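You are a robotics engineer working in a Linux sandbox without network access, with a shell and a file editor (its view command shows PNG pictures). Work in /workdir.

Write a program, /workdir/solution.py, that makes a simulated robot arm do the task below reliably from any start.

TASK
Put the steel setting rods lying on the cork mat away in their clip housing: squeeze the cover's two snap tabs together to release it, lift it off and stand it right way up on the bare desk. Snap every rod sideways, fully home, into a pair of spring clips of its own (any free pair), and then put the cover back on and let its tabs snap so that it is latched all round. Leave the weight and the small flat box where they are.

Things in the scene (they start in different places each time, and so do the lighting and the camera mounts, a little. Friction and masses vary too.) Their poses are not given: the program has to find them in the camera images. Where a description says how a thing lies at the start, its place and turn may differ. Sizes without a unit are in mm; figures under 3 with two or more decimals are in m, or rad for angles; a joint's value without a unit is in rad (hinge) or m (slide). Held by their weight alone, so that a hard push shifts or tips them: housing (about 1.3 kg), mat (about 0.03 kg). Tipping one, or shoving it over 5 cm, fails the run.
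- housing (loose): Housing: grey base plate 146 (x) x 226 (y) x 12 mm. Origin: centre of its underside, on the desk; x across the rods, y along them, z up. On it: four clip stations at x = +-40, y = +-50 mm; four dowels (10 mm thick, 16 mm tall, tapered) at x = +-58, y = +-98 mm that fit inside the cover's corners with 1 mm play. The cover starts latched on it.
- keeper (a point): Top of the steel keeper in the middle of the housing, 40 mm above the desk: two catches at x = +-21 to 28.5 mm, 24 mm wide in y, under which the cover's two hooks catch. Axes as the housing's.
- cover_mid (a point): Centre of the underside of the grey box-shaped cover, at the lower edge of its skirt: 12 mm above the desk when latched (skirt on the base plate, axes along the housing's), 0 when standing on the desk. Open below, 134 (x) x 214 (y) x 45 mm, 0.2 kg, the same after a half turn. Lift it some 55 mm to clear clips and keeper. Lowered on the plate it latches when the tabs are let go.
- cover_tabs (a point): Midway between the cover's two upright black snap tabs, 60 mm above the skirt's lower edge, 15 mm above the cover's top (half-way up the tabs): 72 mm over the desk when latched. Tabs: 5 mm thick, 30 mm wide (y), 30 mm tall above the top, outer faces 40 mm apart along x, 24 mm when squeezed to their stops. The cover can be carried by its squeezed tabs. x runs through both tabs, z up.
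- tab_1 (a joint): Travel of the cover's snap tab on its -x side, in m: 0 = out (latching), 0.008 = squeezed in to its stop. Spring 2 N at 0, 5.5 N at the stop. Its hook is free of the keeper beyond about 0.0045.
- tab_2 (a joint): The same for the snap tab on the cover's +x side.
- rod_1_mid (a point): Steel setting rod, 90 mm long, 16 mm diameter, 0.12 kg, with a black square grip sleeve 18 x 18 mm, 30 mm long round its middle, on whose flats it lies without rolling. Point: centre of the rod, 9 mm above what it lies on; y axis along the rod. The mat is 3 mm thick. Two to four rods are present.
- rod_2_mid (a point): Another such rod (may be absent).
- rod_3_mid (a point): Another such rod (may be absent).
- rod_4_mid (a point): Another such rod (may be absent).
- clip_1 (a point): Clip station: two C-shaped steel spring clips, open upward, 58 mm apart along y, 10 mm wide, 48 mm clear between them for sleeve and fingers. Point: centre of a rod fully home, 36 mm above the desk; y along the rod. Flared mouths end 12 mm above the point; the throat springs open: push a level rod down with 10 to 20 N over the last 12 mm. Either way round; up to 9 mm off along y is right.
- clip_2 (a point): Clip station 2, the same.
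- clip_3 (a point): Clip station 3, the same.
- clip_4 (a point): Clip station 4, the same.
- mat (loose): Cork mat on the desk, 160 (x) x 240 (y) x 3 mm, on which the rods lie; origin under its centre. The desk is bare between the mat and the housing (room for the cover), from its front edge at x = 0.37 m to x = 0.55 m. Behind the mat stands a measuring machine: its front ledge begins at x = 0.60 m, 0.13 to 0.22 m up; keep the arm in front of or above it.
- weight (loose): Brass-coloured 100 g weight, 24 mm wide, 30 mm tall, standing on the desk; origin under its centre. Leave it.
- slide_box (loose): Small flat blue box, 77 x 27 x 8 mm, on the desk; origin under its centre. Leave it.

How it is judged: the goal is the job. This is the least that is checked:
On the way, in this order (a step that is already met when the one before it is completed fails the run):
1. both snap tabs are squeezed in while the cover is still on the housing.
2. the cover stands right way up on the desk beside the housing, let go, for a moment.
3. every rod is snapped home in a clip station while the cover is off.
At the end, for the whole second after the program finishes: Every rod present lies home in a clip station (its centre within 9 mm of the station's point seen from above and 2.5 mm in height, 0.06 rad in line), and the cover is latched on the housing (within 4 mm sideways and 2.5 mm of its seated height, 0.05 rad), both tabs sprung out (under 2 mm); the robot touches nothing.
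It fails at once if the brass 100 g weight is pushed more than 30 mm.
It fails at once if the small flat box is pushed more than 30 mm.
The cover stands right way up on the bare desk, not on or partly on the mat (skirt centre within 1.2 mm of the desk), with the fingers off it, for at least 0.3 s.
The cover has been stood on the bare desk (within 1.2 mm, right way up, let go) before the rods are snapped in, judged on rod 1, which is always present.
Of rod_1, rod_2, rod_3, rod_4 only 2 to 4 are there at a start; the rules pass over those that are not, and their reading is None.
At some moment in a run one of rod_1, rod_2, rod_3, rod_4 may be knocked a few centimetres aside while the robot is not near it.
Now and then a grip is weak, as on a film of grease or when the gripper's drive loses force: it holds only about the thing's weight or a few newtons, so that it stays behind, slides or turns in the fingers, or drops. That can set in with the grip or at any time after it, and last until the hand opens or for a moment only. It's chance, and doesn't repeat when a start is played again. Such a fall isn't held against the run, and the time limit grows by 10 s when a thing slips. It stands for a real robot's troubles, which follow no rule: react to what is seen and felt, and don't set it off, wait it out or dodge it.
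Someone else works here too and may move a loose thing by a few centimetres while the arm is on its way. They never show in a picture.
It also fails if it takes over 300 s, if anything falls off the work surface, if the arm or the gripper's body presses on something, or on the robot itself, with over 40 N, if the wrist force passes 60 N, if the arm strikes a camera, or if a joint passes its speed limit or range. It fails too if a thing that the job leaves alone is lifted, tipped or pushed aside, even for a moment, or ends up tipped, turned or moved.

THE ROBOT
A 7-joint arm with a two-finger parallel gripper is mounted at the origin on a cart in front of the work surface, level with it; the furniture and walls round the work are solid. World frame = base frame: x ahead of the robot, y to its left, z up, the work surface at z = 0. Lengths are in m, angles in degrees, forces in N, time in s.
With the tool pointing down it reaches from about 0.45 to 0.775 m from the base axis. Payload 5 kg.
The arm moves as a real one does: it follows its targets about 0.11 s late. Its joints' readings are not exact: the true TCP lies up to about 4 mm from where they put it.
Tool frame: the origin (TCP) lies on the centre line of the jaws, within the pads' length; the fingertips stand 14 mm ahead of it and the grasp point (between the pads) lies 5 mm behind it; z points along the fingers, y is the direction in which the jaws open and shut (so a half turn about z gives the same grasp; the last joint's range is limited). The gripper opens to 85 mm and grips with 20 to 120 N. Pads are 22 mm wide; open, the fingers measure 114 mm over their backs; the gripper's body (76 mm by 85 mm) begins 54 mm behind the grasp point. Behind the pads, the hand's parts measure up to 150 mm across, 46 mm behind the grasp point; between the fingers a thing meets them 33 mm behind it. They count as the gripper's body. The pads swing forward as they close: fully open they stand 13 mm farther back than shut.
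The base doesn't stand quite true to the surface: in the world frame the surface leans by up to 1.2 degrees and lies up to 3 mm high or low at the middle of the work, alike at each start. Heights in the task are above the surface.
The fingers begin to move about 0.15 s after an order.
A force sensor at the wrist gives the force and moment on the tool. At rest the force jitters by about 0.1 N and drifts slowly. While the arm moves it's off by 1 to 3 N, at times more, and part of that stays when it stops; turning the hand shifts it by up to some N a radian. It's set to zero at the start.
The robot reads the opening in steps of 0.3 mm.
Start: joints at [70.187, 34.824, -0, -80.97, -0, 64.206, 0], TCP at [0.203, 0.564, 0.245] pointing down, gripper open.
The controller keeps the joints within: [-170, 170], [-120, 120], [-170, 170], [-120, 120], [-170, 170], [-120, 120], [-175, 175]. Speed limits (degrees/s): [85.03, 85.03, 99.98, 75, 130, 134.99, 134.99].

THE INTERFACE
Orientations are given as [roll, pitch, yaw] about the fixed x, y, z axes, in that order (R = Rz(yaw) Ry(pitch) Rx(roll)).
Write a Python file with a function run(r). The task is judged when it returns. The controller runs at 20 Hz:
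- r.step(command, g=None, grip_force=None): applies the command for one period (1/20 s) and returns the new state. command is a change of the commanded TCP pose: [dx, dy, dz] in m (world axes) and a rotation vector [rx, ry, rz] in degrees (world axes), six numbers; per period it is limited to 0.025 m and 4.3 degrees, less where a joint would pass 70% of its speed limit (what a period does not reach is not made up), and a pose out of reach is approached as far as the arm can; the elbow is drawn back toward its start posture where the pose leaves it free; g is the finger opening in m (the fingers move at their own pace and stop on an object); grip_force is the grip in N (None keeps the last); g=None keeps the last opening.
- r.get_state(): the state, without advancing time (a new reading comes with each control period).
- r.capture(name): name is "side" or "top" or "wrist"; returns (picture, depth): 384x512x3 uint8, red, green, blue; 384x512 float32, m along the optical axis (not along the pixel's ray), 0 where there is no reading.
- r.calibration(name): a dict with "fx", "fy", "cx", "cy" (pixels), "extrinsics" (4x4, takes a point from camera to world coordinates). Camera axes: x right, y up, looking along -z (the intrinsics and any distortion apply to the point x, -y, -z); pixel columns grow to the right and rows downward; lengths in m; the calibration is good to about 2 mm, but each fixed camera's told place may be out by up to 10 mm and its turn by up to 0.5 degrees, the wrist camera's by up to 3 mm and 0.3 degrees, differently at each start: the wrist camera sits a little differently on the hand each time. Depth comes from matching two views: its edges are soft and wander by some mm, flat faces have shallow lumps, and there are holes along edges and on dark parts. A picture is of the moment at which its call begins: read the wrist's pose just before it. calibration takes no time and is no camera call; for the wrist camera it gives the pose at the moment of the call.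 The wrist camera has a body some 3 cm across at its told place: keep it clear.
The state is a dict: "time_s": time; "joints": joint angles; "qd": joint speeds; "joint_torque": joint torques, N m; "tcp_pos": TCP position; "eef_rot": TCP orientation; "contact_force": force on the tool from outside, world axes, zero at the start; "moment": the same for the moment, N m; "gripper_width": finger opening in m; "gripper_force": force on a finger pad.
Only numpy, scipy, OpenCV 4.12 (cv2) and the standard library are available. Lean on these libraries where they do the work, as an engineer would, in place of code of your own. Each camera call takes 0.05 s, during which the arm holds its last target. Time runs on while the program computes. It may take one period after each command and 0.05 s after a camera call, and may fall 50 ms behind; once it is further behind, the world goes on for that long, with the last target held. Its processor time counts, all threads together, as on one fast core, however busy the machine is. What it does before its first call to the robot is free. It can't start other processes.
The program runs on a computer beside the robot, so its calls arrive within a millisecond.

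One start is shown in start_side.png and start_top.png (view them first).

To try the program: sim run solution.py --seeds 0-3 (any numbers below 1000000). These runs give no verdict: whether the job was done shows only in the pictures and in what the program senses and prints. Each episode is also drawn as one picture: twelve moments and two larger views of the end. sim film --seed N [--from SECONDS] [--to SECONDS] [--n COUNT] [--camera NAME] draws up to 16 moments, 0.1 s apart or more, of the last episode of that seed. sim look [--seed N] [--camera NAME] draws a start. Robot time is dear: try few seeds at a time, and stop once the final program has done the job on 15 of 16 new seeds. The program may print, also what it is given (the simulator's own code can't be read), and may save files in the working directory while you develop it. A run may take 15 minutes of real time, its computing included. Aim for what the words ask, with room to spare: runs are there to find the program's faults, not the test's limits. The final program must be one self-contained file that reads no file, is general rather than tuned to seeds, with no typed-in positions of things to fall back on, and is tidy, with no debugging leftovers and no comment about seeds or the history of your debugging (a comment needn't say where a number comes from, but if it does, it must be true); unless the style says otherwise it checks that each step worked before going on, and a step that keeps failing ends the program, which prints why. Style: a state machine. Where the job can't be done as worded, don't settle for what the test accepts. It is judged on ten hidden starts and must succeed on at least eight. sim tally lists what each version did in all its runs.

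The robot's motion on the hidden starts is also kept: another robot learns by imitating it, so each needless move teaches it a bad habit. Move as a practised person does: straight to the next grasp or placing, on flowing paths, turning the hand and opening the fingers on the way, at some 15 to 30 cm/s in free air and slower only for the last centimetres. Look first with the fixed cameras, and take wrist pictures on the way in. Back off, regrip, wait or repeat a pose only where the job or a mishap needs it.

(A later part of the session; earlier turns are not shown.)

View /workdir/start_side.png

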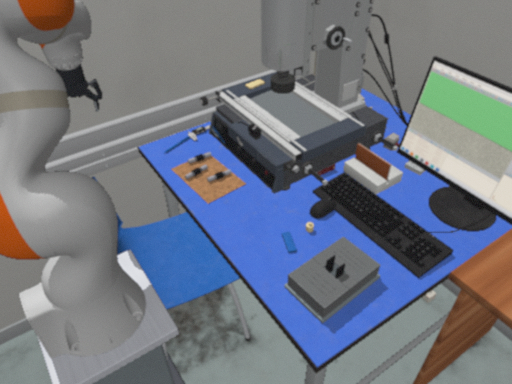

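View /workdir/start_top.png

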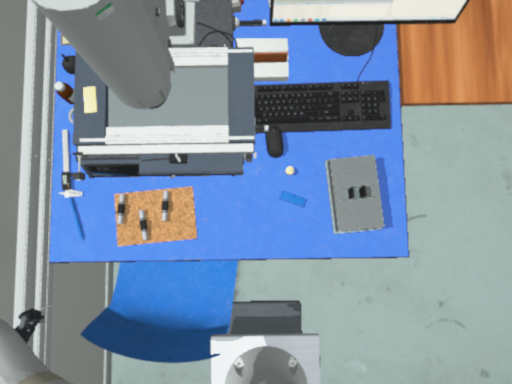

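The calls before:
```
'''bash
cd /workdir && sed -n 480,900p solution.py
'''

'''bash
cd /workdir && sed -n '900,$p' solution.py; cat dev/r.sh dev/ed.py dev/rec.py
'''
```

```text
    wide = np.ones((int(0.045 / grid.cell) | 1,) * 2, np.uint8)
    if close:
        heights = grid.heights(view)
        ridges = (cv2.morphologyEx(heights, cv2.MORPH_TOPHAT, wide) > 0.009) & (heights < 0.10)
        mask = ridges | ((heights > 0.0145) & (heights < 0.021))
    else:
        grey = (grid.paint(view, view.colourfulness, 0.014) < 1.2).astype(np.uint8)
        mask = cv2.morphologyEx(grey, cv2.MORPH_TOPHAT, wide)
    tried, rods = [], []
    for _, rod in sorted(bars(grid, mask), key=lambda entry: -entry[0]):
        if any(apart(rod, other) < 0.016 for other in tried + rods):
            continue
        tried.append(rod)
        rod = fit_rod(view, rod) if close else centre_on_sleeve(view, rod @ frame((0, 0, 0.012)))
        if rod is not None and all(apart(rod, other) > 0.014 for other in rods):
            rods.append(rod)
    return rods


def room_for_fingers(view, rod):
    """Whether the open fingers can come down on both sides of the sleeve."""
    local = apply(inv(rod), view.points)
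    x, y, z = np.abs(local[:, 0]), np.abs(local[:, 1]), local[:, 2]
    in_way = (y > 0.015) & (((x < 0.014) & (y < 0.037) & (z > -0.003)) | ((x < 0.02) & (y < 0.044) & (z > 0.028)))
    return in_way.sum() < 40


def shaft_rise(view, rod, band):
    """How far each visible end of the shaft (back, front) stands above where the pose puts it."""
    rises = []
    for side in (-1, 1):
        points = view.surface(rod, side * np.linspace(0.02, 0.04, 21), np.linspace(-0.002, 0.002, 5), SHAFT_RADIUS)
        rise = points[:, 2] - SHAFT_RADIUS
        rise = rise[np.abs(rise) < band]
        rises.append(np.median(rise) if len(rise) > 35 else np.nan)
    return np.array(rises)


def tab_span(view, cover):
    """Distance between the outer faces of the two black tabs."""
    across = np.arange(-60, 61) * 0.0005
    grid = np.stack(np.broadcast_arrays(np.linspace(-0.004, 0.012, 9)[:, None], across, TAB_TOP), -1)
    shade = np.log(sample(view.brightness, view.project(apply(cover, grid))) + 20).mean(0)
    rise = np.nan_to_num(shade[2:] - shade[:-2])
    return across[1:-1][60:][rise[60:].argmax()] - across[1:-1][:59][rise[:59].argmin()]


# ------------------------------------------------------------------ motion

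def to_vector(tool):
    return np.r_[tool[:3, 3], Rotation.from_matrix((tool @ DOWN)[:3, :3]).as_euler("ZYX", degrees=True)]


def to_pose(vector):
    return frame(vector[:3], *vector[3:]) @ DOWN


class Arm:
    """Follows routes of (tool pose, speed) without stopping at their corners.

    A lead point runs along the straight legs and the command is its moving average. A route
    is a function, asked anew each period, so a fresh picture bends the path under way."""

    SMOOTHING = 7
    LAG = np.array([0.016, 0.052, 0.170, 0.406, 0.331, 0.025])    # the arm's response to its last commands

    def __init__(self, robot):
        self.robot = robot
        self.state = robot.get_state()
        self.opening, self.grip = None, None
        self.wavered = False            # whether the grip has been felt to weaken
        self.mount_error = np.zeros(3)
        self.sent = deque([to_vector(self.tool)] * len(self.LAG), len(self.LAG))
        self.guard = BUMP_FORCE
        self.pictured = -np.inf
        self.halt()

    @property
    def tool(self):
        return frame(self.state["tcp_pos"], *self.state["eef_rot"][::-1])

    @property
    def lead_pose(self):
        return to_pose(self.lead)

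    @property
    def width(self):
        return self.state["gripper_width"]

    @property
    def time(self):
        return self.state["time_s"]

    @property
    def force(self):
        return self.state["contact_force"]

    def fingers(self, opening, grip=None):
        self.opening, self.grip = opening, grip

    def halt(self):
        """Stop where the arm is now."""
        self.lead = to_vector(self.tool)
        self.trail = deque([self.lead] * self.SMOOTHING, self.SMOOTHING)
        self.legs, self.leg = [], 0

    def _advance(self):
        left = PERIOD
        while self.legs and left > 0:
            target, speed = self.legs[min(self.leg, len(self.legs) - 1)]
            way = target - self.lead
            needed = max(np.linalg.norm(way[:3]) / speed, np.linalg.norm(way[3:]) / TURN_RATE, 1e-9)
            self.lead = self.lead + way * min(1.0, left / needed)
            if needed > left:
                break
            left -= needed
            self.leg = min(self.leg + 1, len(self.legs))
            if self.leg == len(self.legs):
                break
        self.trail.append(self.lead)
        return np.mean(self.trail, axis=0)

    def _send(self, vector):
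        turn = Rotation.from_matrix(to_pose(vector)[:3, :3] @ to_pose(self.sent[-1])[:3, :3].T)
        command = np.r_[vector[:3] - self.sent[-1][:3], turn.as_rotvec(degrees=True)]
        self._record(vector, self.robot.step(command, g=self.opening, grip_force=self.grip))
        self._check()

    def _record(self, vector, state):
        """Keep one command for each period gone by; the last one is held while the program computes."""
        held = round((state["time_s"] - self.time) / PERIOD) - 1
        self.sent.extend([self.sent[-1]] * held + [vector])
        self.state = state
        self.wavered |= self.grip is not None and state["gripper_force"] < 0.5 * self.grip

    def _check(self):
        """Make up for what the controller cut off, and stop at an unexpected contact."""
        force = np.linalg.norm(self.force)
        if force < 12:
            error = to_vector(self.tool) - self.LAG @ np.array(self.sent)
            slack = np.repeat([0.0005, 0.15], 3) + 0.05 * np.abs(self.sent[-1] - self.sent[1])
            excess = 0.5 * (error - np.clip(error, -slack, slack))
            self.sent = deque([vector + excess for vector in self.sent], len(self.LAG))
        if force > self.guard:
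            self.guard = np.inf
            raise Bump(f"felt {force:.0f} N on the way")

    def period(self):
        self._send(self._advance())

    def picture(self, camera):
        """Take a picture without breaking stride: the period that it holds the arm is led into and made up."""
        self._send((self._advance() + self._advance()) / 2)
        calibration, tool = self.robot.calibration(camera), self.tool
        view = View(*self.robot.capture(camera), calibration, tool if camera == "wrist" else None)
        if camera == "wrist":
            view.pose[:3, 3] += tool[:3, :3] @ self.mount_error
        self._record(self.sent[-1], self.robot.get_state())
        self.pictured = self.time
        return view

    def picture_due(self, interval):
        """Whether it is time for a picture, with enough of the route left to take it in stride."""
        return self.time - self.pictured >= interval - 1e-6 and self.way_left > 0.025

    @property
    def way_left(self):
        return np.linalg.norm(self.legs[-1][0][:3] - self.lead[:3]) if self.legs else 0.0

    def moving(self, route, stop=False):
        """Yield after each period until the lead point (with stop: the command) ends the route."""
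        self.leg = 0
        while True:
            self.legs = [(to_vector(pose), speed) for pose, speed in route()]
            self.period()
            yield
            if self.leg == len(self.legs) and not (stop and np.abs(self.sent[-1] - self.lead).max() > 2e-4):
                return

    def move(self, *legs, stop=False):
        for _ in self.moving(lambda: legs, stop):
            pass

    def wait_for(self, done, timeout):
        end = self.time + timeout
        while not done() and self.time < end:
            self.period()

    def close(self, grip, ease, meanwhile=None):
        """Close until the fingers stop, easing up by the pads' forward swing; returns the opening left."""
        self.fingers(0.0, grip)
        self.legs, self.leg = [(self.lead + (0, 0, ease, 0, 0, 0), CREEP)], 0
        self.guard = CONTACT_FORCE
        start, widths = self.time, deque(maxlen=3)
        if meanwhile:
            meanwhile()

        def stopped():
            widths.append(self.width)
            firm = self.state["gripper_force"] > 0.7 * grip
            return self.time - start > (0.25 if firm else 0.9) and np.ptp(widths) < 0.0008

        self.wait_for(stopped, 2.0)
        self.wavered = False
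        return self.width

    def release(self, opening):
        self.fingers(opening)
        self.wait_for(lambda: self.width > opening - 0.012, 1.5)


# ----------------------------------------------------------------- the job

class Job:
    """The state machine. Each state is a method that returns the next one."""

    TRIES = 5

    def __init__(self, robot):
        self.arm = Arm(robot)
        self.desk = np.eye(4)
        self.housing = self.cover = self.spot = self.mat = None
        self.held = None                # pose of the held thing in the tool frame
        self.camera = None              # place of the wrist camera in the tool frame
        self.ledge_end = None           # y at which the measuring machine ends
        self.clutter = np.zeros((0, 2))
        self.side_bias = None           # the housing as the side camera sees it, against where it is
        self.top_shift = np.zeros(2)    # the top camera's error, as the wrist camera finds it
        self.rod = None                 # the rod to pick next
        self.hemmed_in = False          # whether something lies close beside that rod
        self.cover_moves = 0            # how often the cover has been moved out of a rod's way
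        self.rod_count = 0
        self.station = None
        self.filled = set()             # stations with a rod in them
        self.doubted = set()            # filled stations that look disturbed from afar
        self.inspected = set()          # those of them that the wrist camera has been back to

    def run(self):
        state, failures = self.survey, {}
        while state:
            print(f"{self.arm.time:6.1f} s  {state.__name__}")
            try:
                self.arm.guard = BUMP_FORCE
                state = state()
            except Mishap as mishap:
                print(f"{self.arm.time:6.1f} s  {state.__name__} failed: {mishap}")
                key = (state.__name__, len(self.filled))
                failures[key] = failures.get(key, 0) + 1
                if failures[key] >= self.TRIES:
                    raise GiveUp(f"{state.__name__} failed {self.TRIES} times, last because: {mishap}")
                state = self.recovery(state, mishap)

    def recovery(self, state, mishap):
        """The state that follows a failed one."""
        if isinstance(mishap, Bump):
            self.arm.guard = np.inf
            back = 0.003 * self.arm.force / np.linalg.norm(self.arm.force)
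            self.arm.halt()
            self.arm.move((moved(self.arm.tool, *back), NEAR), stop=True)
        slipped = isinstance(mishap, Slip)
        if state in (self.fit_cover, self.check_latched) and not slipped:
            self.side_bias = None
        if self.held is not None and not slipped and self.arm.width > EMPTY:
            return self.snap_rod if state == self.snap_rod else self.park_cover
        self.arm.legs = []
        if state == self.check_rod or (state == self.snap_rod and self.height(self.rod) < 0.02):
            self.let_go(OPEN_FOR_ROD)
            return self.pick_rod
        if state in (self.pick_rod, self.snap_rod, self.centre_rod, self.search_rods):
            return self.search_rods
        return self.search_cover

    # -- helpers: poses and routes

    def height(self, pose):
        return apply(inv(self.desk), pose[:3, 3])[2]

    def at_height(self, pose, height):
        return moved(pose, z=height - self.height(pose))

    def flat(self, pose):
        """The pose laid parallel to the desk."""
        return placed(self.desk @ frame(yaw=yaw_of(pose)), pose[:3, 3])

    def reachable(self, tool):
        """Whether the wrist stays within reach, and the hand and its camera clear of the machine."""
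        for centre, radius in HAND + [(self.camera, CAMERA_RADIUS)]:
            x, y, z = apply(tool, centre)
            front = LEDGE_X - 0.008 if z + radius > 0.11 else LEDGE_X + 0.005
            if x + radius > front and y + radius > self.ledge_end:
                return False
        return np.linalg.norm(apply(tool, WRIST_JOINT)[:2]) > WRIST_MIN_REACH

    def grasp(self, thing, tip_level):
        """Tool pose with the fingertips' lowest corner at a level of the thing's frame.

        The hand leans about the jaws' axis by as little as the machine and its reach demand."""
        for lean in sorted(range(-24, 36, 2), key=abs):
            angle = np.radians(lean)
            rise = TIP_SHUT * np.cos(angle) + PAD_HALF * abs(np.sin(angle))
            tool = thing @ frame((-0.006 * np.sin(angle), 0, tip_level + rise), pitch=-lean) @ DOWN
            if self.reachable(tool):
                return tool
        raise GiveUp(f"the hand cannot get to {np.round(thing[:3, 3], 3)} without touching the machine or leaving its reach")

    def transit(self, start, goal, cruise):
        """Legs from one tool pose to another: up, across at a safe height, round the machine, down."""
        way = goal[:2, 3] - start[:2, 3]
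        distance = np.linalg.norm(way)
        first, last = to_vector(start), to_vector(goal)

        def between(share, height):
            return self.at_height(to_pose(first + share * (last - first)), height)

        low, end = self.height(start), self.height(goal)
        if distance < 0.05:
            cruise = max(end, low)
        cruise = max(cruise, end)
        ramp = min(0.4, 0.5 * abs(cruise - low) / max(distance, 1e-6))
        legs = [(self.at_height(start, max(low, min(cruise, low + 0.045))), BRISK), (between(ramp, cruise), FAST)]
        descent = 1 - min(0.4, (cruise - end) / max(distance, 1e-6))
        share = np.clip((self.ledge_end - 0.04 - start[1, 3]) / way[1], ramp, descent) if way[1] else ramp
        corner = between(share, cruise)
        if ramp < share < descent:
            vector = to_vector(corner)
            vector[0] = min(vector[0], LANE_X)
            vector[4] = max(vector[4], -LANE_LEAN)
            corner = to_pose(vector)
        return legs + [(corner, FAST), (between(descent, cruise), FAST), (goal, FAST)]

    def approach(self, goal, gate, cruise, track, name, meanwhile=lambda: None):
        """Fly to a gate above the goal, steering by wrist pictures.

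        The hand passes the gate without stopping if a last picture shows the goal about where it was.
        If the picture does not show it, the hand draws up and back, so that the fingers hide less."""
        arm = self.arm
        start = arm.lead_pose

        def above(height):
            return moved(goal(), *(height * self.desk[:3, 2]))

        for _ in arm.moving(lambda: self.transit(start, above(gate + 0.025), cruise) + [(above(gate), DESCENT)]):
            meanwhile()
            if apart(arm.tool, goal()) < 0.17 and arm.picture_due(0.25):
                track(arm.picture("wrist"))
        height = gate
        for _ in range(6):
            before = goal()
            seen = track(arm.picture("wrist"))
            change = apart(before, goal()) + 0.001 * abs(yaw_of(inv(before) @ goal()))
            if seen and height == gate and change < 0.012:
                if change > 0.003:
                    arm.move((above(gate), NEAR / 2))
                return
            if seen:
                legs, height = [(above(height + 0.01), BRISK), (above(gate), BRISK)], gate
            else:
                height += 0.04
                legs = [(moved(above(height), *(-0.045 * goal()[:2, 0])), BRISK)]
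            for _ in arm.moving(lambda: legs, stop=True):
                meanwhile()
        raise Mishap(f"the {name} is not where it was expected")

    def lower(self, above, stages, remeasure=None):
        """Go down by stages of (height, speed, force), and stop at a push from below of that force.

        If the grip wavers on the way, the held thing may have slid: measure it anew and go on gently."""
        arm = self.arm
        arm.guard = np.inf
        stages = [stage for stage in stages[:-1] if above(stage[0])[2, 3] < arm.lead[2]] + stages[-1:]
        for _ in arm.moving(lambda: [(above(height), speed) for height, speed, _ in stages], stop=True):
            limit = next((force for height, _, force in stages if arm.tool[2, 3] > above(height)[2, 3]), stages[-1][2])
            if arm.force[2] > limit or np.linalg.norm(arm.force) > limit + 12:
                arm.halt()
                arm.period()
                return
            if remeasure and arm.wavered:
                arm.halt()
                remeasure()
                return self.lower(above, [(height, min(speed, 2 * CREEP), force) for height, speed, force in stages])

    # -- helpers: seeing

    def fixed_view(self, camera):
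        view = self.arm.picture(camera)
        if camera == "top":
            view.pose[:2, 3] += self.top_shift
        view.level_with(self.desk)
        return view

    def track_cover(self, view):
        """Update the cover's pose (and the housing's, if it is on it) from a wrist picture."""
        cover = self.cover
        for search in (0.06, 0.006):
            on_housing = self.cover_on_housing()
            boxes = [COVER, PLATE_UNDER_COVER] if on_housing else [COVER]
            cover, (sides, ends) = fit_outline(view, cover, boxes, search)
            cover = fit_top(view, cover, COVER, 0.025) if min(sides, ends) >= 6 and sides + ends >= 24 else None
            if cover is None:
                return False
            if slope_between(cover, self.desk) < 1.0:
                cover = self.flat(cover)
        self.cover = cover
        if on_housing:
            self.housing = facing(self.flat(cover), 0) @ frame((0, 0, -PLATE_TOP))
        return True

    def cover_on_housing(self):
        return abs(self.height(self.cover) - PLATE_TOP) < 0.006 and apart(self.cover, self.housing) < 0.01

    def track_housing(self, view):
        """Update the open housing's pose from a wrist picture; returns whether the pose is now sure.

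        A slanting view, or one without an end of the plate, counts only if it shows a change."""
        housing, (sides, ends) = fit_outline(view, self.housing, [PLATE])
        top = fit_top(view, housing, PLATE, 0.005) if sides >= 6 and sides + ends >= 24 else None
        if top is None:
            return False
        change = inv(self.housing) @ housing
        slanting = abs(apply(inv(housing), view.pose[:3, 3])[1]) > PLATE[1]
        if slanting and apart(housing, self.housing) < 0.012:
```

```text
        if slanting and apart(housing, self.housing) < 0.012:
            return False
        if ends < 6 and abs(change[1, 3]) < 0.0025 and abs(yaw_of(change)) < 1.5:
            return True
        housing = moved(housing, z=top[2, 3] - housing[2, 3])
        if apart(housing, self.housing) < 0.004:
            housing = placed(housing, (housing[:3, 3] + self.housing[:3, 3]) / 2)
        self.housing = housing
        return ends >= 6 and not slanting

    def station_pose(self, index):
        return self.housing @ frame(STATIONS[index])

    def station_of(self, rod):
        """The station into which the rod is snapped, or None."""
        for index in range(len(STATIONS)):
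            local = facing(inv(self.station_pose(index)) @ rod, 0)
            if np.all(np.abs(local[:3, 3]) < (0.012, 0.008, 0.0025)) and local[0, 0] > np.cos(0.15):
                return index
        return None

    def rods_near(self, view, place, distance):
        """The rods that a wrist picture shows round a place; an edge of plate or cover is not one."""
        def buried(rod, thing, box):
            x, y, z = apply(inv(thing), rod[:3, 3])
            return abs(x) < box[0] + 0.004 and abs(y) < box[1] + 0.004 and z < box[3] + 0.004

        return [rod for rod in find_rods(view, self.desk, place - distance, place + distance)
                if not buried(rod, self.housing, PLATE) and not buried(rod, self.cover, COVER)]

    def slide_in(self, view, station):
        """How far along its axis the rod lies off the station's middle, or None if none is seen."""
        rod = centre_on_sleeve(view, station)
        return None if rod is None else (inv(station) @ rod)[0, 3]

    def watch_stations(self):
        """With the arm out of the way, check with both fixed cameras that no seated rod has been knocked."""
        slides = {index: [] for index in self.filled - self.inspected}
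        for camera in ("top", "side") if slides else ():
            view = self.fixed_view(camera)
            housing, (sides, ends) = fit_outline(view, self.housing, [PLATE])
            for index in slides if sides >= 30 and ends >= 15 else ():
                slides[index].append(self.slide_in(view, housing @ frame(STATIONS[index]) @ frame((0, 0, -0.002))))
        for index, readings in slides.items():
            found = [slide for slide in readings if slide is not None]
            if readings and (not found or abs(np.mean(found)) > MAX_SLIDE):
                self.doubted.add(index)

    def rods_from_above(self):
        """The rods on and round the mat, as the top camera shows them."""
        rods = find_rods(self.fixed_view("top"), self.desk, self.mat - (0.2, 0.28), self.mat + (0.16, 0.28))
        return [rod for rod in rods if DESK_FRONT - 0.02 < rod[0, 3] < LEDGE_X and abs(rod[1, 3] - self.mat[1]) < 0.23]

    def obstacles(self):
        """Points on the desk that the cover must keep off, and how little room each of them needs."""
        points, blueness = self.fixed_view("top").cloud(1)
        points = points[(blueness < 0.15) & (np.abs(apply(inv(self.desk), points)[:, 2]) < 0.04)
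                        & (points[:, 0] > DESK_FRONT + 0.03) & (points[:, 0] < LEDGE_X - 0.025)]
        points = points[np.any(np.abs(apply(inv(self.cover), points)[:, :2]) > np.add(COVER[:2], 0.015), axis=1)]
        by_mat = points[:, 1] > self.mat[1] - 0.2
        plate = list(product(np.linspace(-1, 1, 25) * PLATE[0], np.linspace(-1, 1, 15) * PLATE[1], [0]))
        worked_on = [points[by_mat], apply(self.housing, plate)]
        if self.hemmed_in:
            worked_on.append(apply(self.rod, [(x, 0, 0) for x in (-0.04, 0, 0.04)]))
        groups = [np.unique(np.round(group[:, :2] / 0.004), axis=0) * 0.004
                  for group in (np.vstack(worked_on), np.vstack([self.clutter, points[~by_mat, :2]]))]
        return np.vstack(groups), np.repeat([1.0, 3.0], [len(group) for group in groups])

    def choose_spot(self):
        """Where the cover has most room on the bare desk, along the desk's edge or across it."""
        points, modesty = self.obstacles()
        options = []
        for yaw, half in ((-90, (COVER[1], COVER[0])), (0, (COVER[0], COVER[1]))):
            xs = np.arange(DESK_FRONT + 0.007, min(LEDGE_X - 0.008 - 2 * half[0], 0.41), 0.005) + half[0]
            ys = np.arange(self.housing[1, 3] + 0.07 + half[1], self.mat[1] - 0.1 - half[1], 0.005)
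            for x in xs:
                across = np.abs(points[:, 0] - x) - half[0]
                along = np.abs(points[:, 1] - ys[:, None]) - half[1]
                room = np.minimum((np.maximum(across, along) * modesty).min(1), 5 * (x - half[0] - DESK_FRONT))
                options += [(min(gap, 0.06) - 0.02 * y, gap, x, y, yaw) for gap, y in zip(room, ys)]
        _, room, x, y, yaw = max(options)
        if room < 0.008:
            raise GiveUp("there is no room for the cover on the bare desk")
        return self.desk @ frame((x, y, 0), yaw)

    def round_ledge(self, tool):
        """An extra leg on the way to the tool pose, if the held cover would otherwise sweep the ledge."""
        start, goal = self.arm.lead_pose @ self.held, tool @ self.held
        first, last = to_vector(start @ DOWN), to_vector(goal @ DOWN)
        corners = list(product((-COVER[0], COVER[0]), (-COVER[1], COVER[1]), [0]))
        swept = np.vstack([apply(to_pose(first + share * (last - first)), corners) for share in np.linspace(0, 1, 12)])
        if not np.any((swept[:, 0] > LEDGE_X - 0.007) & (swept[:, 1] > self.ledge_end - 0.015)):
            return []
        inner = max(start, goal, key=lambda pose: pose[1, 3])
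        reach = apply(inner, corners)[:, :2].max(0) - inner[:2, 3]
        at = np.minimum(inner[:2, 3], (LEDGE_X - 0.012, self.ledge_end - 0.05) - reach)
        return [(placed(inner, (*at, (first[2] + last[2]) / 2)) @ inv(self.held), FAST)]

    def feel_cover(self):
        """Keep the held cover's pose up to date, and notice if the fingers have closed on nothing."""
        if self.arm.width < EMPTY:
            raise Slip("the cover slipped from the fingers")
        self.cover = self.arm.tool @ self.held

    def measure_held_cover(self):
        """Measure how the cover hangs by its tabs."""
        view = self.arm.picture("wrist")
        cover = fit_top(view, view.tool @ self.held, COVER, 0.03)
        if cover is None:
            raise Slip("the cover is no longer in the hand")
        held = inv(view.tool) @ cover
        tabs = (0, 0, (COVER_TOP + TAB_TOP) / 2)
        shift = apply(self.held, tabs) - apply(held, tabs)
        self.held = moved(held, shift[0], shift[1])
        self.arm.wavered = False

    def feel_rod(self):
        if self.arm.width < EMPTY:
            raise Slip("the rod slipped from the fingers")

    def measure_held_rod(self, view):
        """Measure how high and how level the rod sits between the pads."""
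        self.feel_rod()
        back, front = shaft_rise(view, view.tool @ self.held, 0.014)
        if np.isfinite(back + front):
            self.held = self.held @ frame((0, 0, (back + front) / 2), pitch=-np.degrees((front - back) / 0.06))
            self.arm.wavered = False

    # -- states

    def survey(self):
        """Find everything with the top camera, and check the wrist camera against the fingers."""
        arm = self.arm
        wrist = arm.picture("wrist")
        arm.mount_error = find_mount_error(wrist, arm.width)
        self.camera = apply(inv(wrist.tool), wrist.pose[:3, 3]) + arm.mount_error
        top = self.fixed_view("top")
        points, blueness = top.cloud(2)
        in_front = (points[:, 0] > DESK_FRONT) & (points[:, 0] < LEDGE_X)
        cork = points[in_front & (blueness < -0.2) & (np.abs(points[:, 2]) < 0.02)]
        machine = points[(np.abs(points[:, 0] - LEDGE_X - 0.04) < 0.04) & (np.abs(points[:, 2] - 0.17) < 0.05)]
        cover = find_cover(top, self.desk, (DESK_FRONT, -0.6), (0.76, 0.6))
        if cover is None or len(cork) < 100 or len(machine) < 100:
            raise GiveUp("the top camera does not show the housing, the mat and the machine")
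        self.mat = np.median(cork[:, :2], axis=0)
        self.ledge_end = np.percentile(machine[:, 1], 1) - 0.015
        cover = self.at_height(self.flat(cover), PLATE_TOP)
        self.cover = fit_outline(top, cover, [COVER, PLATE_UNDER_COVER], 0.02)[0]
        self.housing = self.cover @ frame((0, 0, -PLATE_TOP))
        return self.fly_in

    def fly_in(self):
        """Head for the cover over the mat and the bare strip, measuring the desk on the way."""
        arm = self.arm
        over_mat = frame((min(self.mat[0], 0.48), self.mat[1], 0.21), yaw=15) @ DOWN
        nearly = moved(self.at_height(self.grasp(self.cover, COVER_TOP), 0.19), -0.02, 0.2)
        nearly[0, 3] = min(nearly[0, 3], LANE_X)
        from_above = self.rods_from_above()
        arm.fingers(OPEN_FOR_TABS)
        views = []
        for _ in arm.moving(lambda: [(over_mat, FAST), (nearly, FAST)]):
            if arm.leg and arm.picture_due(0.35):
                view = arm.picture("wrist")
                views.append(view.desk_points(self.desk)[::4])
                self.desk = plane_frame(fit_plane(np.vstack(views), 0.002)[0])
                if len(views) == 1:
                    self.count_rods(view, from_above)
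                else:
                    self.note_clutter(view)
        self.cover = self.at_height(self.flat(self.cover), PLATE_TOP)
        self.housing = self.cover @ frame((0, 0, -PLATE_TOP))
        return self.grip_cover

    def count_rods(self, view, from_above):
        """Count the rods, and learn the top camera's error from those that both cameras show."""
        rods = find_rods(view, self.desk, self.mat - (0.13, 0.18), self.mat + (0.12, 0.18))
        self.rod_count = max(len(from_above), len(rods))
        shifts = [rod[:2, 3] - other[:2, 3] for rod, other in product(rods, from_above) if apart(rod, other) < 0.025]
        if shifts:
            self.top_shift = np.median(shifts, axis=0)

    def note_clutter(self, view):
        """Remember what stands on the desk between the mat and the housing."""
        grid = Map(self.desk, (DESK_FRONT + 0.01, self.housing[1, 3] + 0.1), (LEDGE_X + 0.01, self.mat[1]), 0.003)
        heights = grid.heights(view)
        solid = cv2.morphologyEx(((heights > 0.005) & (heights < 0.04)).astype(np.uint8), cv2.MORPH_OPEN, disc(5))
        self.clutter = np.vstack([self.clutter, np.argwhere(solid) * grid.cell + grid.low])

    def grip_cover(self):
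        """Come down round the tabs, following them with the wrist camera, and squeeze them."""
        arm = self.arm
        self.cover = facing(self.cover, -45)
        arm.fingers(OPEN_FOR_TABS)

        def grasp():
            return self.grasp(self.cover, COVER_TOP + 0.003)

        def track(view):
            if self.spot is None and self.cover_on_housing():
                self.note_clutter(view)
            return self.track_cover(view)

        self.approach(grasp, 0.038, np.clip(self.height(arm.lead_pose), 0.12, 0.17), track, "cover")
        arm.move((grasp(), DESCENT), stop=True)
        on_desk = abs(self.height(self.cover)) < 0.004
        ready = on_desk and len(self.filled) >= self.rod_count and self.side_bias is not None
        if not EMPTY < arm.close(COVER_GRIP, 0.0015, self.watch_stations if ready else None) < 0.028:
            raise Mishap(f"the tabs are not squeezed in (opening {1000 * arm.width:.0f} mm)")
        if ready and self.doubted:
            self.let_go(OPEN_FOR_TABS)
            return self.check_parked
        self.held = inv(arm.tool) @ self.cover
        self.held[1, 3] = 0.0
        return self.fit_cover if ready else self.park_cover

    def lift_cover(self):
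        """Raise the cover straight up until it is clear of everything."""
        arm = self.arm
        start = arm.lead_pose
        arm.guard = CONTACT_FORCE
        rise = max(0.087 - self.height(self.cover), 0.02) if apart(self.cover, self.housing) < 0.26 else 0.07
        for _ in arm.moving(lambda: [(moved(start, *(0.012 * self.desk[:3, 2])), NEAR),
                                     (moved(start, *(rise * self.desk[:3, 2])), BRISK)]):
            self.feel_cover()
        arm.guard = BUMP_FORCE

    def park_cover(self):
        """Stand the cover on the bare desk and let go."""
        arm = self.arm
        arm.guard = CONTACT_FORCE
        self.side_bias = None
        if self.spot is None or apart(self.cover, self.housing) < 0.1:
            self.spot = self.choose_spot()
        self.lift_cover()

        def above(height):
            return self.spot @ frame((0, 0, height)) @ inv(self.held)

        via = self.round_ledge(above(0.052))
        for _ in arm.moving(lambda: via + [(above(0.052), FAST), (above(0.02), BRISK)]):
            self.feel_cover()
            if arm.picture_due(0.5):
                self.measure_held_cover()
        self.lower(above, [(0.002, NEAR, 4), (-0.004, CREEP, 3)], self.measure_held_cover)
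        self.cover = arm.tool @ self.held
        if abs(self.height(self.cover)) > 0.0045:
            self.spot = None
            raise Mishap("the cover came to rest on something")
        self.let_go(OPEN_FOR_TABS)
        return self.check_parked

    def let_go(self, opening):
        self.held = None
        self.arm.release(opening)

    def rise_and_look(self, rise):
        """Start drawing the open hand straight up and take a wrist picture as it leaves."""
        arm = self.arm
        arm.guard = CONTACT_FORCE
        goal = moved(arm.lead_pose, *(rise * self.desk[:3, 2]))
        for _ in arm.moving(lambda: [(goal, BRISK)]):
            if arm.way_left < 0.042:
                break
        return arm.picture("wrist")

    def cover_level(self, view):
        """Height and slope of the cover against the desk beside it in the same picture."""
        cover, beside = fit_top(view, self.cover, COVER, 0.02), view.desk_points(self.desk)
        if cover is None:
            raise Mishap("the cover is not where it was put")
        desk = plane_frame(fit_plane(beside, 0.002)[0]) if len(beside) > 300 else self.desk
        return (inv(desk) @ cover)[2, 3], slope_between(cover, desk)

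    def check_parked(self):
        """Make sure that the cover stands flat on the desk itself."""
        height, slope = self.cover_level(self.rise_and_look(0.07))
        if abs(height) > 0.001 or slope > 0.6:
            self.spot = None
            raise Mishap(f"the cover does not stand flat on the desk ({1000 * height:.1f} mm, {slope:.1f} degrees)")
        return self.choose_rod

    def choose_rod(self):
        """Pick out the nearest loose rod from above, or go on to the cover when all are home."""
        rods = self.rods_from_above()
        self.rod_count = min(len(STATIONS), max(self.rod_count, len(self.filled) + len(rods)))
        if self.hemmed_in:
            return self.pick_rod
        if self.doubted:
            return self.centre_rod
        if len(self.filled) >= self.rod_count:
            return self.grip_cover if self.side_bias is not None else self.search_rods
        if not rods:
            return self.search_rods
        self.rod = min(rods, key=lambda rod: apart(rod, self.housing))
        return self.pick_rod

    def seen_empty(self, view, rod):
        """Whether the picture clearly shows that no rod lies at the pose."""
        points = view.surface(rod, np.linspace(-0.03, 0.03, 13), np.linspace(-0.012, 0.012, 7), SHAFT_RADIUS)
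        return np.sum(points[:, 2] < 0) > 80

    def track_rod(self, view):
        """Update the pose of the rod to pick from a wrist picture; a neighbour counts only if it is gone."""
        rods = [rod for rod in self.rods_near(view, self.rod[:2, 3], 0.13) if self.station_of(rod) is None]
        if not rods:
            return False
        rod = min(rods, key=lambda rod: apart(rod, self.rod))
        if apart(rod, self.rod) > 0.035 and not self.seen_empty(view, self.rod):
            return False
        level = abs(rod[:3, 0] @ self.desk[:3, 2]) < 0.05
        self.rod = facing(self.flat(rod) if level else rod, yaw_of(self.rod))
        self.hemmed_in = not room_for_fingers(view, self.rod)
        return True

    def pick_rod(self):
        """Come down round the sleeve, following it with the wrist camera, and grip it."""
        arm = self.arm
        start = arm.lead_pose

        def grasp():
            return self.grasp(self.rod, -SLEEVE_HALF + 0.003)

        def set_fingers():
            if apart(arm.tool, start) > 0.06 or apart(arm.tool, self.rod) < 0.1:
                arm.fingers(OPEN_FOR_ROD)

        def gap_to(thing, box):
            return np.max(np.abs(apply(inv(thing), self.rod[:3, 3])[:2]) - box[:2])

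        clear = TAB_TOP if gap_to(self.cover, COVER) < 0.05 else 0.05 if gap_to(self.housing, PLATE) < 0.05 else 0.0
        self.approach(grasp, max(0.03, clear + 0.015 - self.height(self.rod)), 0.115, self.track_rod, "rod", set_fingers)
        if self.hemmed_in:
            if 0 < gap_to(self.cover, COVER) < 0.04 and self.cover_moves < self.TRIES:
                self.spot, self.cover_moves = None, self.cover_moves + 1
                return self.grip_cover
            arm.fingers(OPEN_NARROW)
            arm.wait_for(lambda: arm.width < OPEN_NARROW + 0.002, 1.0)
        self.lower(lambda _: grasp(), [(0, PRESS / 2 if self.hemmed_in else DESCENT, 10)])
        self.hemmed_in = False
        if not EMPTY < arm.close(ROD_GRIP, 0.0005, self.watch_stations) < 0.022:
            raise Mishap(f"the sleeve is not between the pads (opening {1000 * arm.width:.0f} mm)")
        self.held = inv(arm.tool) @ self.rod
        self.held[1, 3] = 0.0
        return self.snap_rod

    def snap_rod(self):
        """Carry the rod to a free station and press it home."""
        arm = self.arm
        start = arm.lead_pose
        self.side_bias = None
        leaning = abs(start[2, 0]) > 0.1

        def above(height, index=None):
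            index = self.station if index is None else index
            outward = np.sign(STATIONS[index][0]) * (0.003 if self.doubted else 0.001)
            return self.station_pose(index) @ frame((outward, 0, height)) @ inv(self.held)

        def cost(index):
            tool = above(0, index)
            if not self.reachable(tool):
                return 10.0
            if apart(tool, start) < 0.02:
                return -1.0
            return apart(tool, start) + 0.2 * (leaning != (STATIONS[index][0] > 0))

        self.station = min(set(range(len(STATIONS))) - self.filled, key=cost)

        def track(view):
            self.measure_held_rod(view)
            return self.track_housing(view)

        def carry():
            self.feel_rod()
            if apart(arm.tool, start) > 0.02:
                self.rod = arm.tool @ self.held
                arm.guard = BUMP_FORCE

        if apart(above(0), start) > 0.004 or slope_between(above(0), start) > 3:
            arm.guard = CONTACT_FORCE
            self.approach(lambda: above(0), 0.035, 0.115, track, "housing", carry)
        self.lower(above, [(0.021, DESCENT, 10), (0.002, PRESS, 26), (-0.002, CREEP, 10)],
                   lambda: self.measure_held_rod(arm.picture("wrist")))
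        self.let_go(OPEN_FOR_ROD)
        return self.check_rod

    def check_rod(self):
        """Make sure that both ends of the rod are down in their clips."""
        view = self.rise_and_look(0.068)
        self.track_housing(view)
        station = self.station_pose(self.station)
        rise = shaft_rise(view, station, 0.02)
        if not np.all(np.abs(rise) < 0.002):
            self.filled.discard(self.station)
            self.rod = station @ frame((0, 0, 0.007))
            raise Mishap(f"the rod is not home (its ends stand {np.round(1000 * rise, 1)} mm high)")
        self.filled.add(self.station)
        slide = self.slide_in(view, station)
        if slide is not None and abs(slide) > MAX_SLIDE and self.station not in self.inspected:
            self.doubted.add(self.station)
        self.match_side_camera()
        return self.choose_rod

    def centre_rod(self):
        """Go back to a seated rod that has been knocked along its axis and slide it to the middle."""
        arm = self.arm
        self.station = self.doubted.pop()
        self.inspected.add(self.station)
        self.filled.discard(self.station)
        self.side_bias, self.rod, slide = None, None, 0.0

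        def grasp(along):
            return self.grasp(self.station_pose(self.station) @ frame((along, 0, 0)), -SLEEVE_HALF + 0.002)

        def track(view):
            nonlocal slide
            seen = self.slide_in(view, self.station_pose(self.station)) if self.track_housing(view) else None
            slide = slide if seen is None else seen
            return seen is not None and np.all(np.abs(shaft_rise(view, self.station_pose(self.station), 0.02)) < 0.002)

        def set_fingers():
            if apart(arm.tool, self.housing) < 0.15:
                arm.fingers(OPEN_FOR_ROD)

        self.approach(lambda: grasp(slide / 2), 0.035, 0.115, track, "seated rod", set_fingers)
        if abs(slide) > MAX_SLIDE - 0.002:
            self.lower(lambda _: grasp(slide / 2), [(0, NEAR, 10)])
            arm.close(ROD_GRIP, 0.0005)
            arm.move((moved(grasp(-slide / 2), z=0.0005), PRESS), stop=True)
            arm.release(OPEN_FOR_ROD)
        return self.check_rod

    def match_side_camera(self):
        """Once all rods are home, learn how the side camera sees the housing that the wrist camera just saw."""
        if len(self.filled) >= self.rod_count:
            seen, (sides, ends) = fit_outline(self.fixed_view("side"), self.housing, [PLATE], 0.04)
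            self.side_bias = seen @ inv(self.housing) if sides >= 15 and ends >= 8 else None

    def lookout(self, place, height, yaw, opening):
        """Let go, and take a wrist picture from high above a place."""
        arm = self.arm
        arm.guard = CONTACT_FORCE
        arm.legs = []
        self.let_go(max(opening, arm.width))
        start = arm.lead_pose
        farthest = LANE_X if place[1] > self.ledge_end - 0.08 else 0.66
        goal = self.desk @ frame((np.clip(place[0], 0.45, farthest), place[1], height), yaw) @ DOWN
        for _ in arm.moving(lambda: self.transit(start, goal, height), stop=True):
            if self.height(arm.tool) > 0.12:
                arm.fingers(OPEN_WIDE)
        return arm.picture("wrist")

    def search_rods(self):
        """Look for a stray rod where it was last, then over the whole work area."""
        self.hemmed_in = False
        places = [self.housing[:2, 3], np.array([LEDGE_X + 0.03, self.ledge_end - 0.1]), self.cover[:2, 3],
                  self.mat - (0, 0.08), self.mat + (0, 0.08)]
        if len(self.filled) < self.rod_count and self.rod is not None and apart(self.rod, self.housing) > 0.08:
            places.insert(0, self.rod[:2, 3])
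        for place in places:
            view = self.lookout(place, 0.21, 0.0, OPEN_FOR_ROD)
            housing_seen = self.track_housing(view)
            rods = self.rods_near(view, place, 0.2)
            self.filled |= {self.station_of(rod) for rod in rods} - {None}
            rods = [rod for rod in rods if self.station_of(rod) is None]
            if rods:
                self.rod = max(rods, key=lambda rod: (room_for_fingers(view, rod), -np.linalg.norm(rod[:2, 3] - place)))
                return self.pick_rod
            if housing_seen:
                self.match_side_camera()
                if self.side_bias is not None:
                    return self.choose_rod
        raise Mishap("a rod is missing" if len(self.filled) < self.rod_count else "the housing is not to be seen")

    def search_cover(self):
        """Look for the cover where it was last, then over the housing and its place on the desk."""
        for thing in (self.cover, self.housing, self.spot):
            if thing is None:
                continue
            place = thing[:2, 3]
            view = self.lookout(place, 0.27, yaw_of(facing(thing, -45)), OPEN_FOR_TABS)
            cover = find_cover(view, self.desk, place - 0.25, place + 0.25)
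            if cover is not None:
                self.cover = cover
                if self.track_cover(view):
                    return self.grip_cover
        raise Mishap("the cover is not to be seen")

    def track_housing_from_side(self):
        """Follow the housing with the side camera while the cover blocks the wrist camera."""
        seen, (sides, ends) = fit_outline(self.fixed_view("side"), self.side_bias @ self.housing, [PLATE])
        seen = inv(self.side_bias) @ seen
        corner = PLATE[:2] + (0,)
        if sides >= 15 and ends >= 8 and np.linalg.norm(apply(seen, corner) - apply(self.housing, corner)) > 0.004:
            self.housing = seen

    def fit_cover(self):
        """Lower the cover over the dowels onto the plate and let the tabs go."""
        arm = self.arm
        self.lift_cover()

        def above(height):
            return self.housing @ frame((0, 0, PLATE_TOP + height)) @ inv(self.held)

        cameras = cycle((self.track_housing_from_side, self.measure_held_cover))
        via = self.round_ledge(above(0.075))
        for _ in arm.moving(lambda: via + [(above(0.075), FAST), (above(0.045), DESCENT)]):
            self.feel_cover()
            if arm.leg > len(via):
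                break
            if arm.picture_due(0.35):
                next(cameras)()
        before = self.housing
        self.track_housing_from_side()
        self.measure_held_cover()
        if self.housing is not before:
            arm.move((above(0.05), BRISK), stop=True)
        self.lower(above, [(0.02, DESCENT, 8), (0.002, PRESS, 14), (-0.003, CREEP, 8)], self.measure_held_cover)
        self.cover = arm.tool @ self.held
        gap = apply(inv(self.housing), self.cover[:3, 3])[2] - PLATE_TOP
        if gap > 0.003:
            raise Mishap(f"the cover stopped {1000 * gap:.0f} mm above the plate")
        self.let_go(OPEN_FOR_TABS)
        return self.check_latched

    def check_latched(self):
        """Draw the hand up and make sure that the cover is seated all round with both tabs out."""
        self.arm.guard = CONTACT_FORCE
        self.arm.move((moved(self.arm.lead_pose, *(0.07 * self.desk[:3, 2])), BRISK), stop=True)
        view = self.arm.picture("wrist")
        if not self.track_cover(view):
            raise Mishap("the cover is not to be seen on the housing")
        height, slope = self.cover_level(view)
        gap, span = height - PLATE_TOP, tab_span(view, self.cover)
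        if abs(gap) > 0.0012 or slope > 0.6 or span < TAB_SPAN - 0.003:
            raise Mishap(f"the cover is not latched ({1000 * gap:.1f} mm high, tabs {1000 * span:.1f} mm apart)")
        print(f"done: {len(self.filled)} rods home, cover {1000 * gap:+.1f} mm from seated, "
              f"tabs {1000 * span:.1f} mm apart")
        return None


def run(r):
    try:
        Job(r).run()
    except GiveUp as reason:
        print(f"giving up: {reason}")
cd /workdir; sim run ${2:-dev/rec.py} --seeds $1 | grep -vE "s  (survey|fly_in|grip_cover|park_cover|check_[a-z]*|choose_rod|pick_rod|snap_rod|fit_cover)$|printed:|drawn"
s=open('/workdir/solution.py').read()
def rep(a,b):
    global s
    assert s.count(a)==1,(s.count(a),a)
    s=s.replace(a,b);open('/workdir/solution.py','w').write(s)
def cut(a,b,new):
    global s
    i=s.index(a);j=s.index(b,i);s=s[:i]+new+s[j:];open('/workdir/solution.py','w').write(s)
import sys,pickle,hashlib,copy; sys.path.insert(0,'/workdir')
import solution as S, numpy as np
def run(r):
    log=[];fr=[]
    j=S.Job(r);a=j.arm;snd=a._send;pic=a.picture
    def send(v):
        try: snd(v)
        finally:
            log.append((v,a.state,a.opening));e=(a.sent[-1]-v)[:3]*1000
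            if abs(e).max()>.7: print('   drift',round(a.time,2),e.round(1),a.state['joints'].round(),a.state['qd'].round())
    def picture(c):
        v=pic(c);fr.append((a.time,c,v.rgb,v.depth,dict(fx=v.focal[0],fy=v.focal[1],cx=v.centre[0],cy=v.centre[1],extrinsics=v.pose@S.DOWN),v.tool,{k:copy.copy(x) for k,x in j.__dict__.items() if k not in('arm','slide_in')}));return v
    mv=a.moving
    def moving(route,stop=False):
        f=sys._getframe(1)
        if stop and f.f_code.co_name=='approach': print('   gate back-off',round(a.time,2),f.f_locals['name'],f.f_locals['seen'],round(f.f_locals['change']*1000,1))
        return mv(route,stop)
    a.moving=moving
    si=j.slide_in
    def slide_in(v,st):
        x=si(v,st);sl.append((sys._getframe(1).f_code.co_name[0],None if x is None else round(x*1000,1)));return x
    sl=[];j.slide_in=slide_in
    a._send=send;a.picture=picture
    try: j.run()
    except S.GiveUp as e: print('giving up',e)
    finally:
        k=hashlib.md5(str(r.calibration('top')['extrinsics'].round(4)).encode()).hexdigest()[:4];print('rec',k,' '.join(f'{a}{b}' for a,b in sl))
        import glob,os
        for p in glob.glob(f'/workdir/dev/r_{k}*'): os.remove(p)
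        for i in range(0,len(fr),20): pickle.dump((log if i==0 else [],fr[i:i+20]),open(f'/workdir/dev/r_{k}_{i:04d}.pkl','wb'))
```

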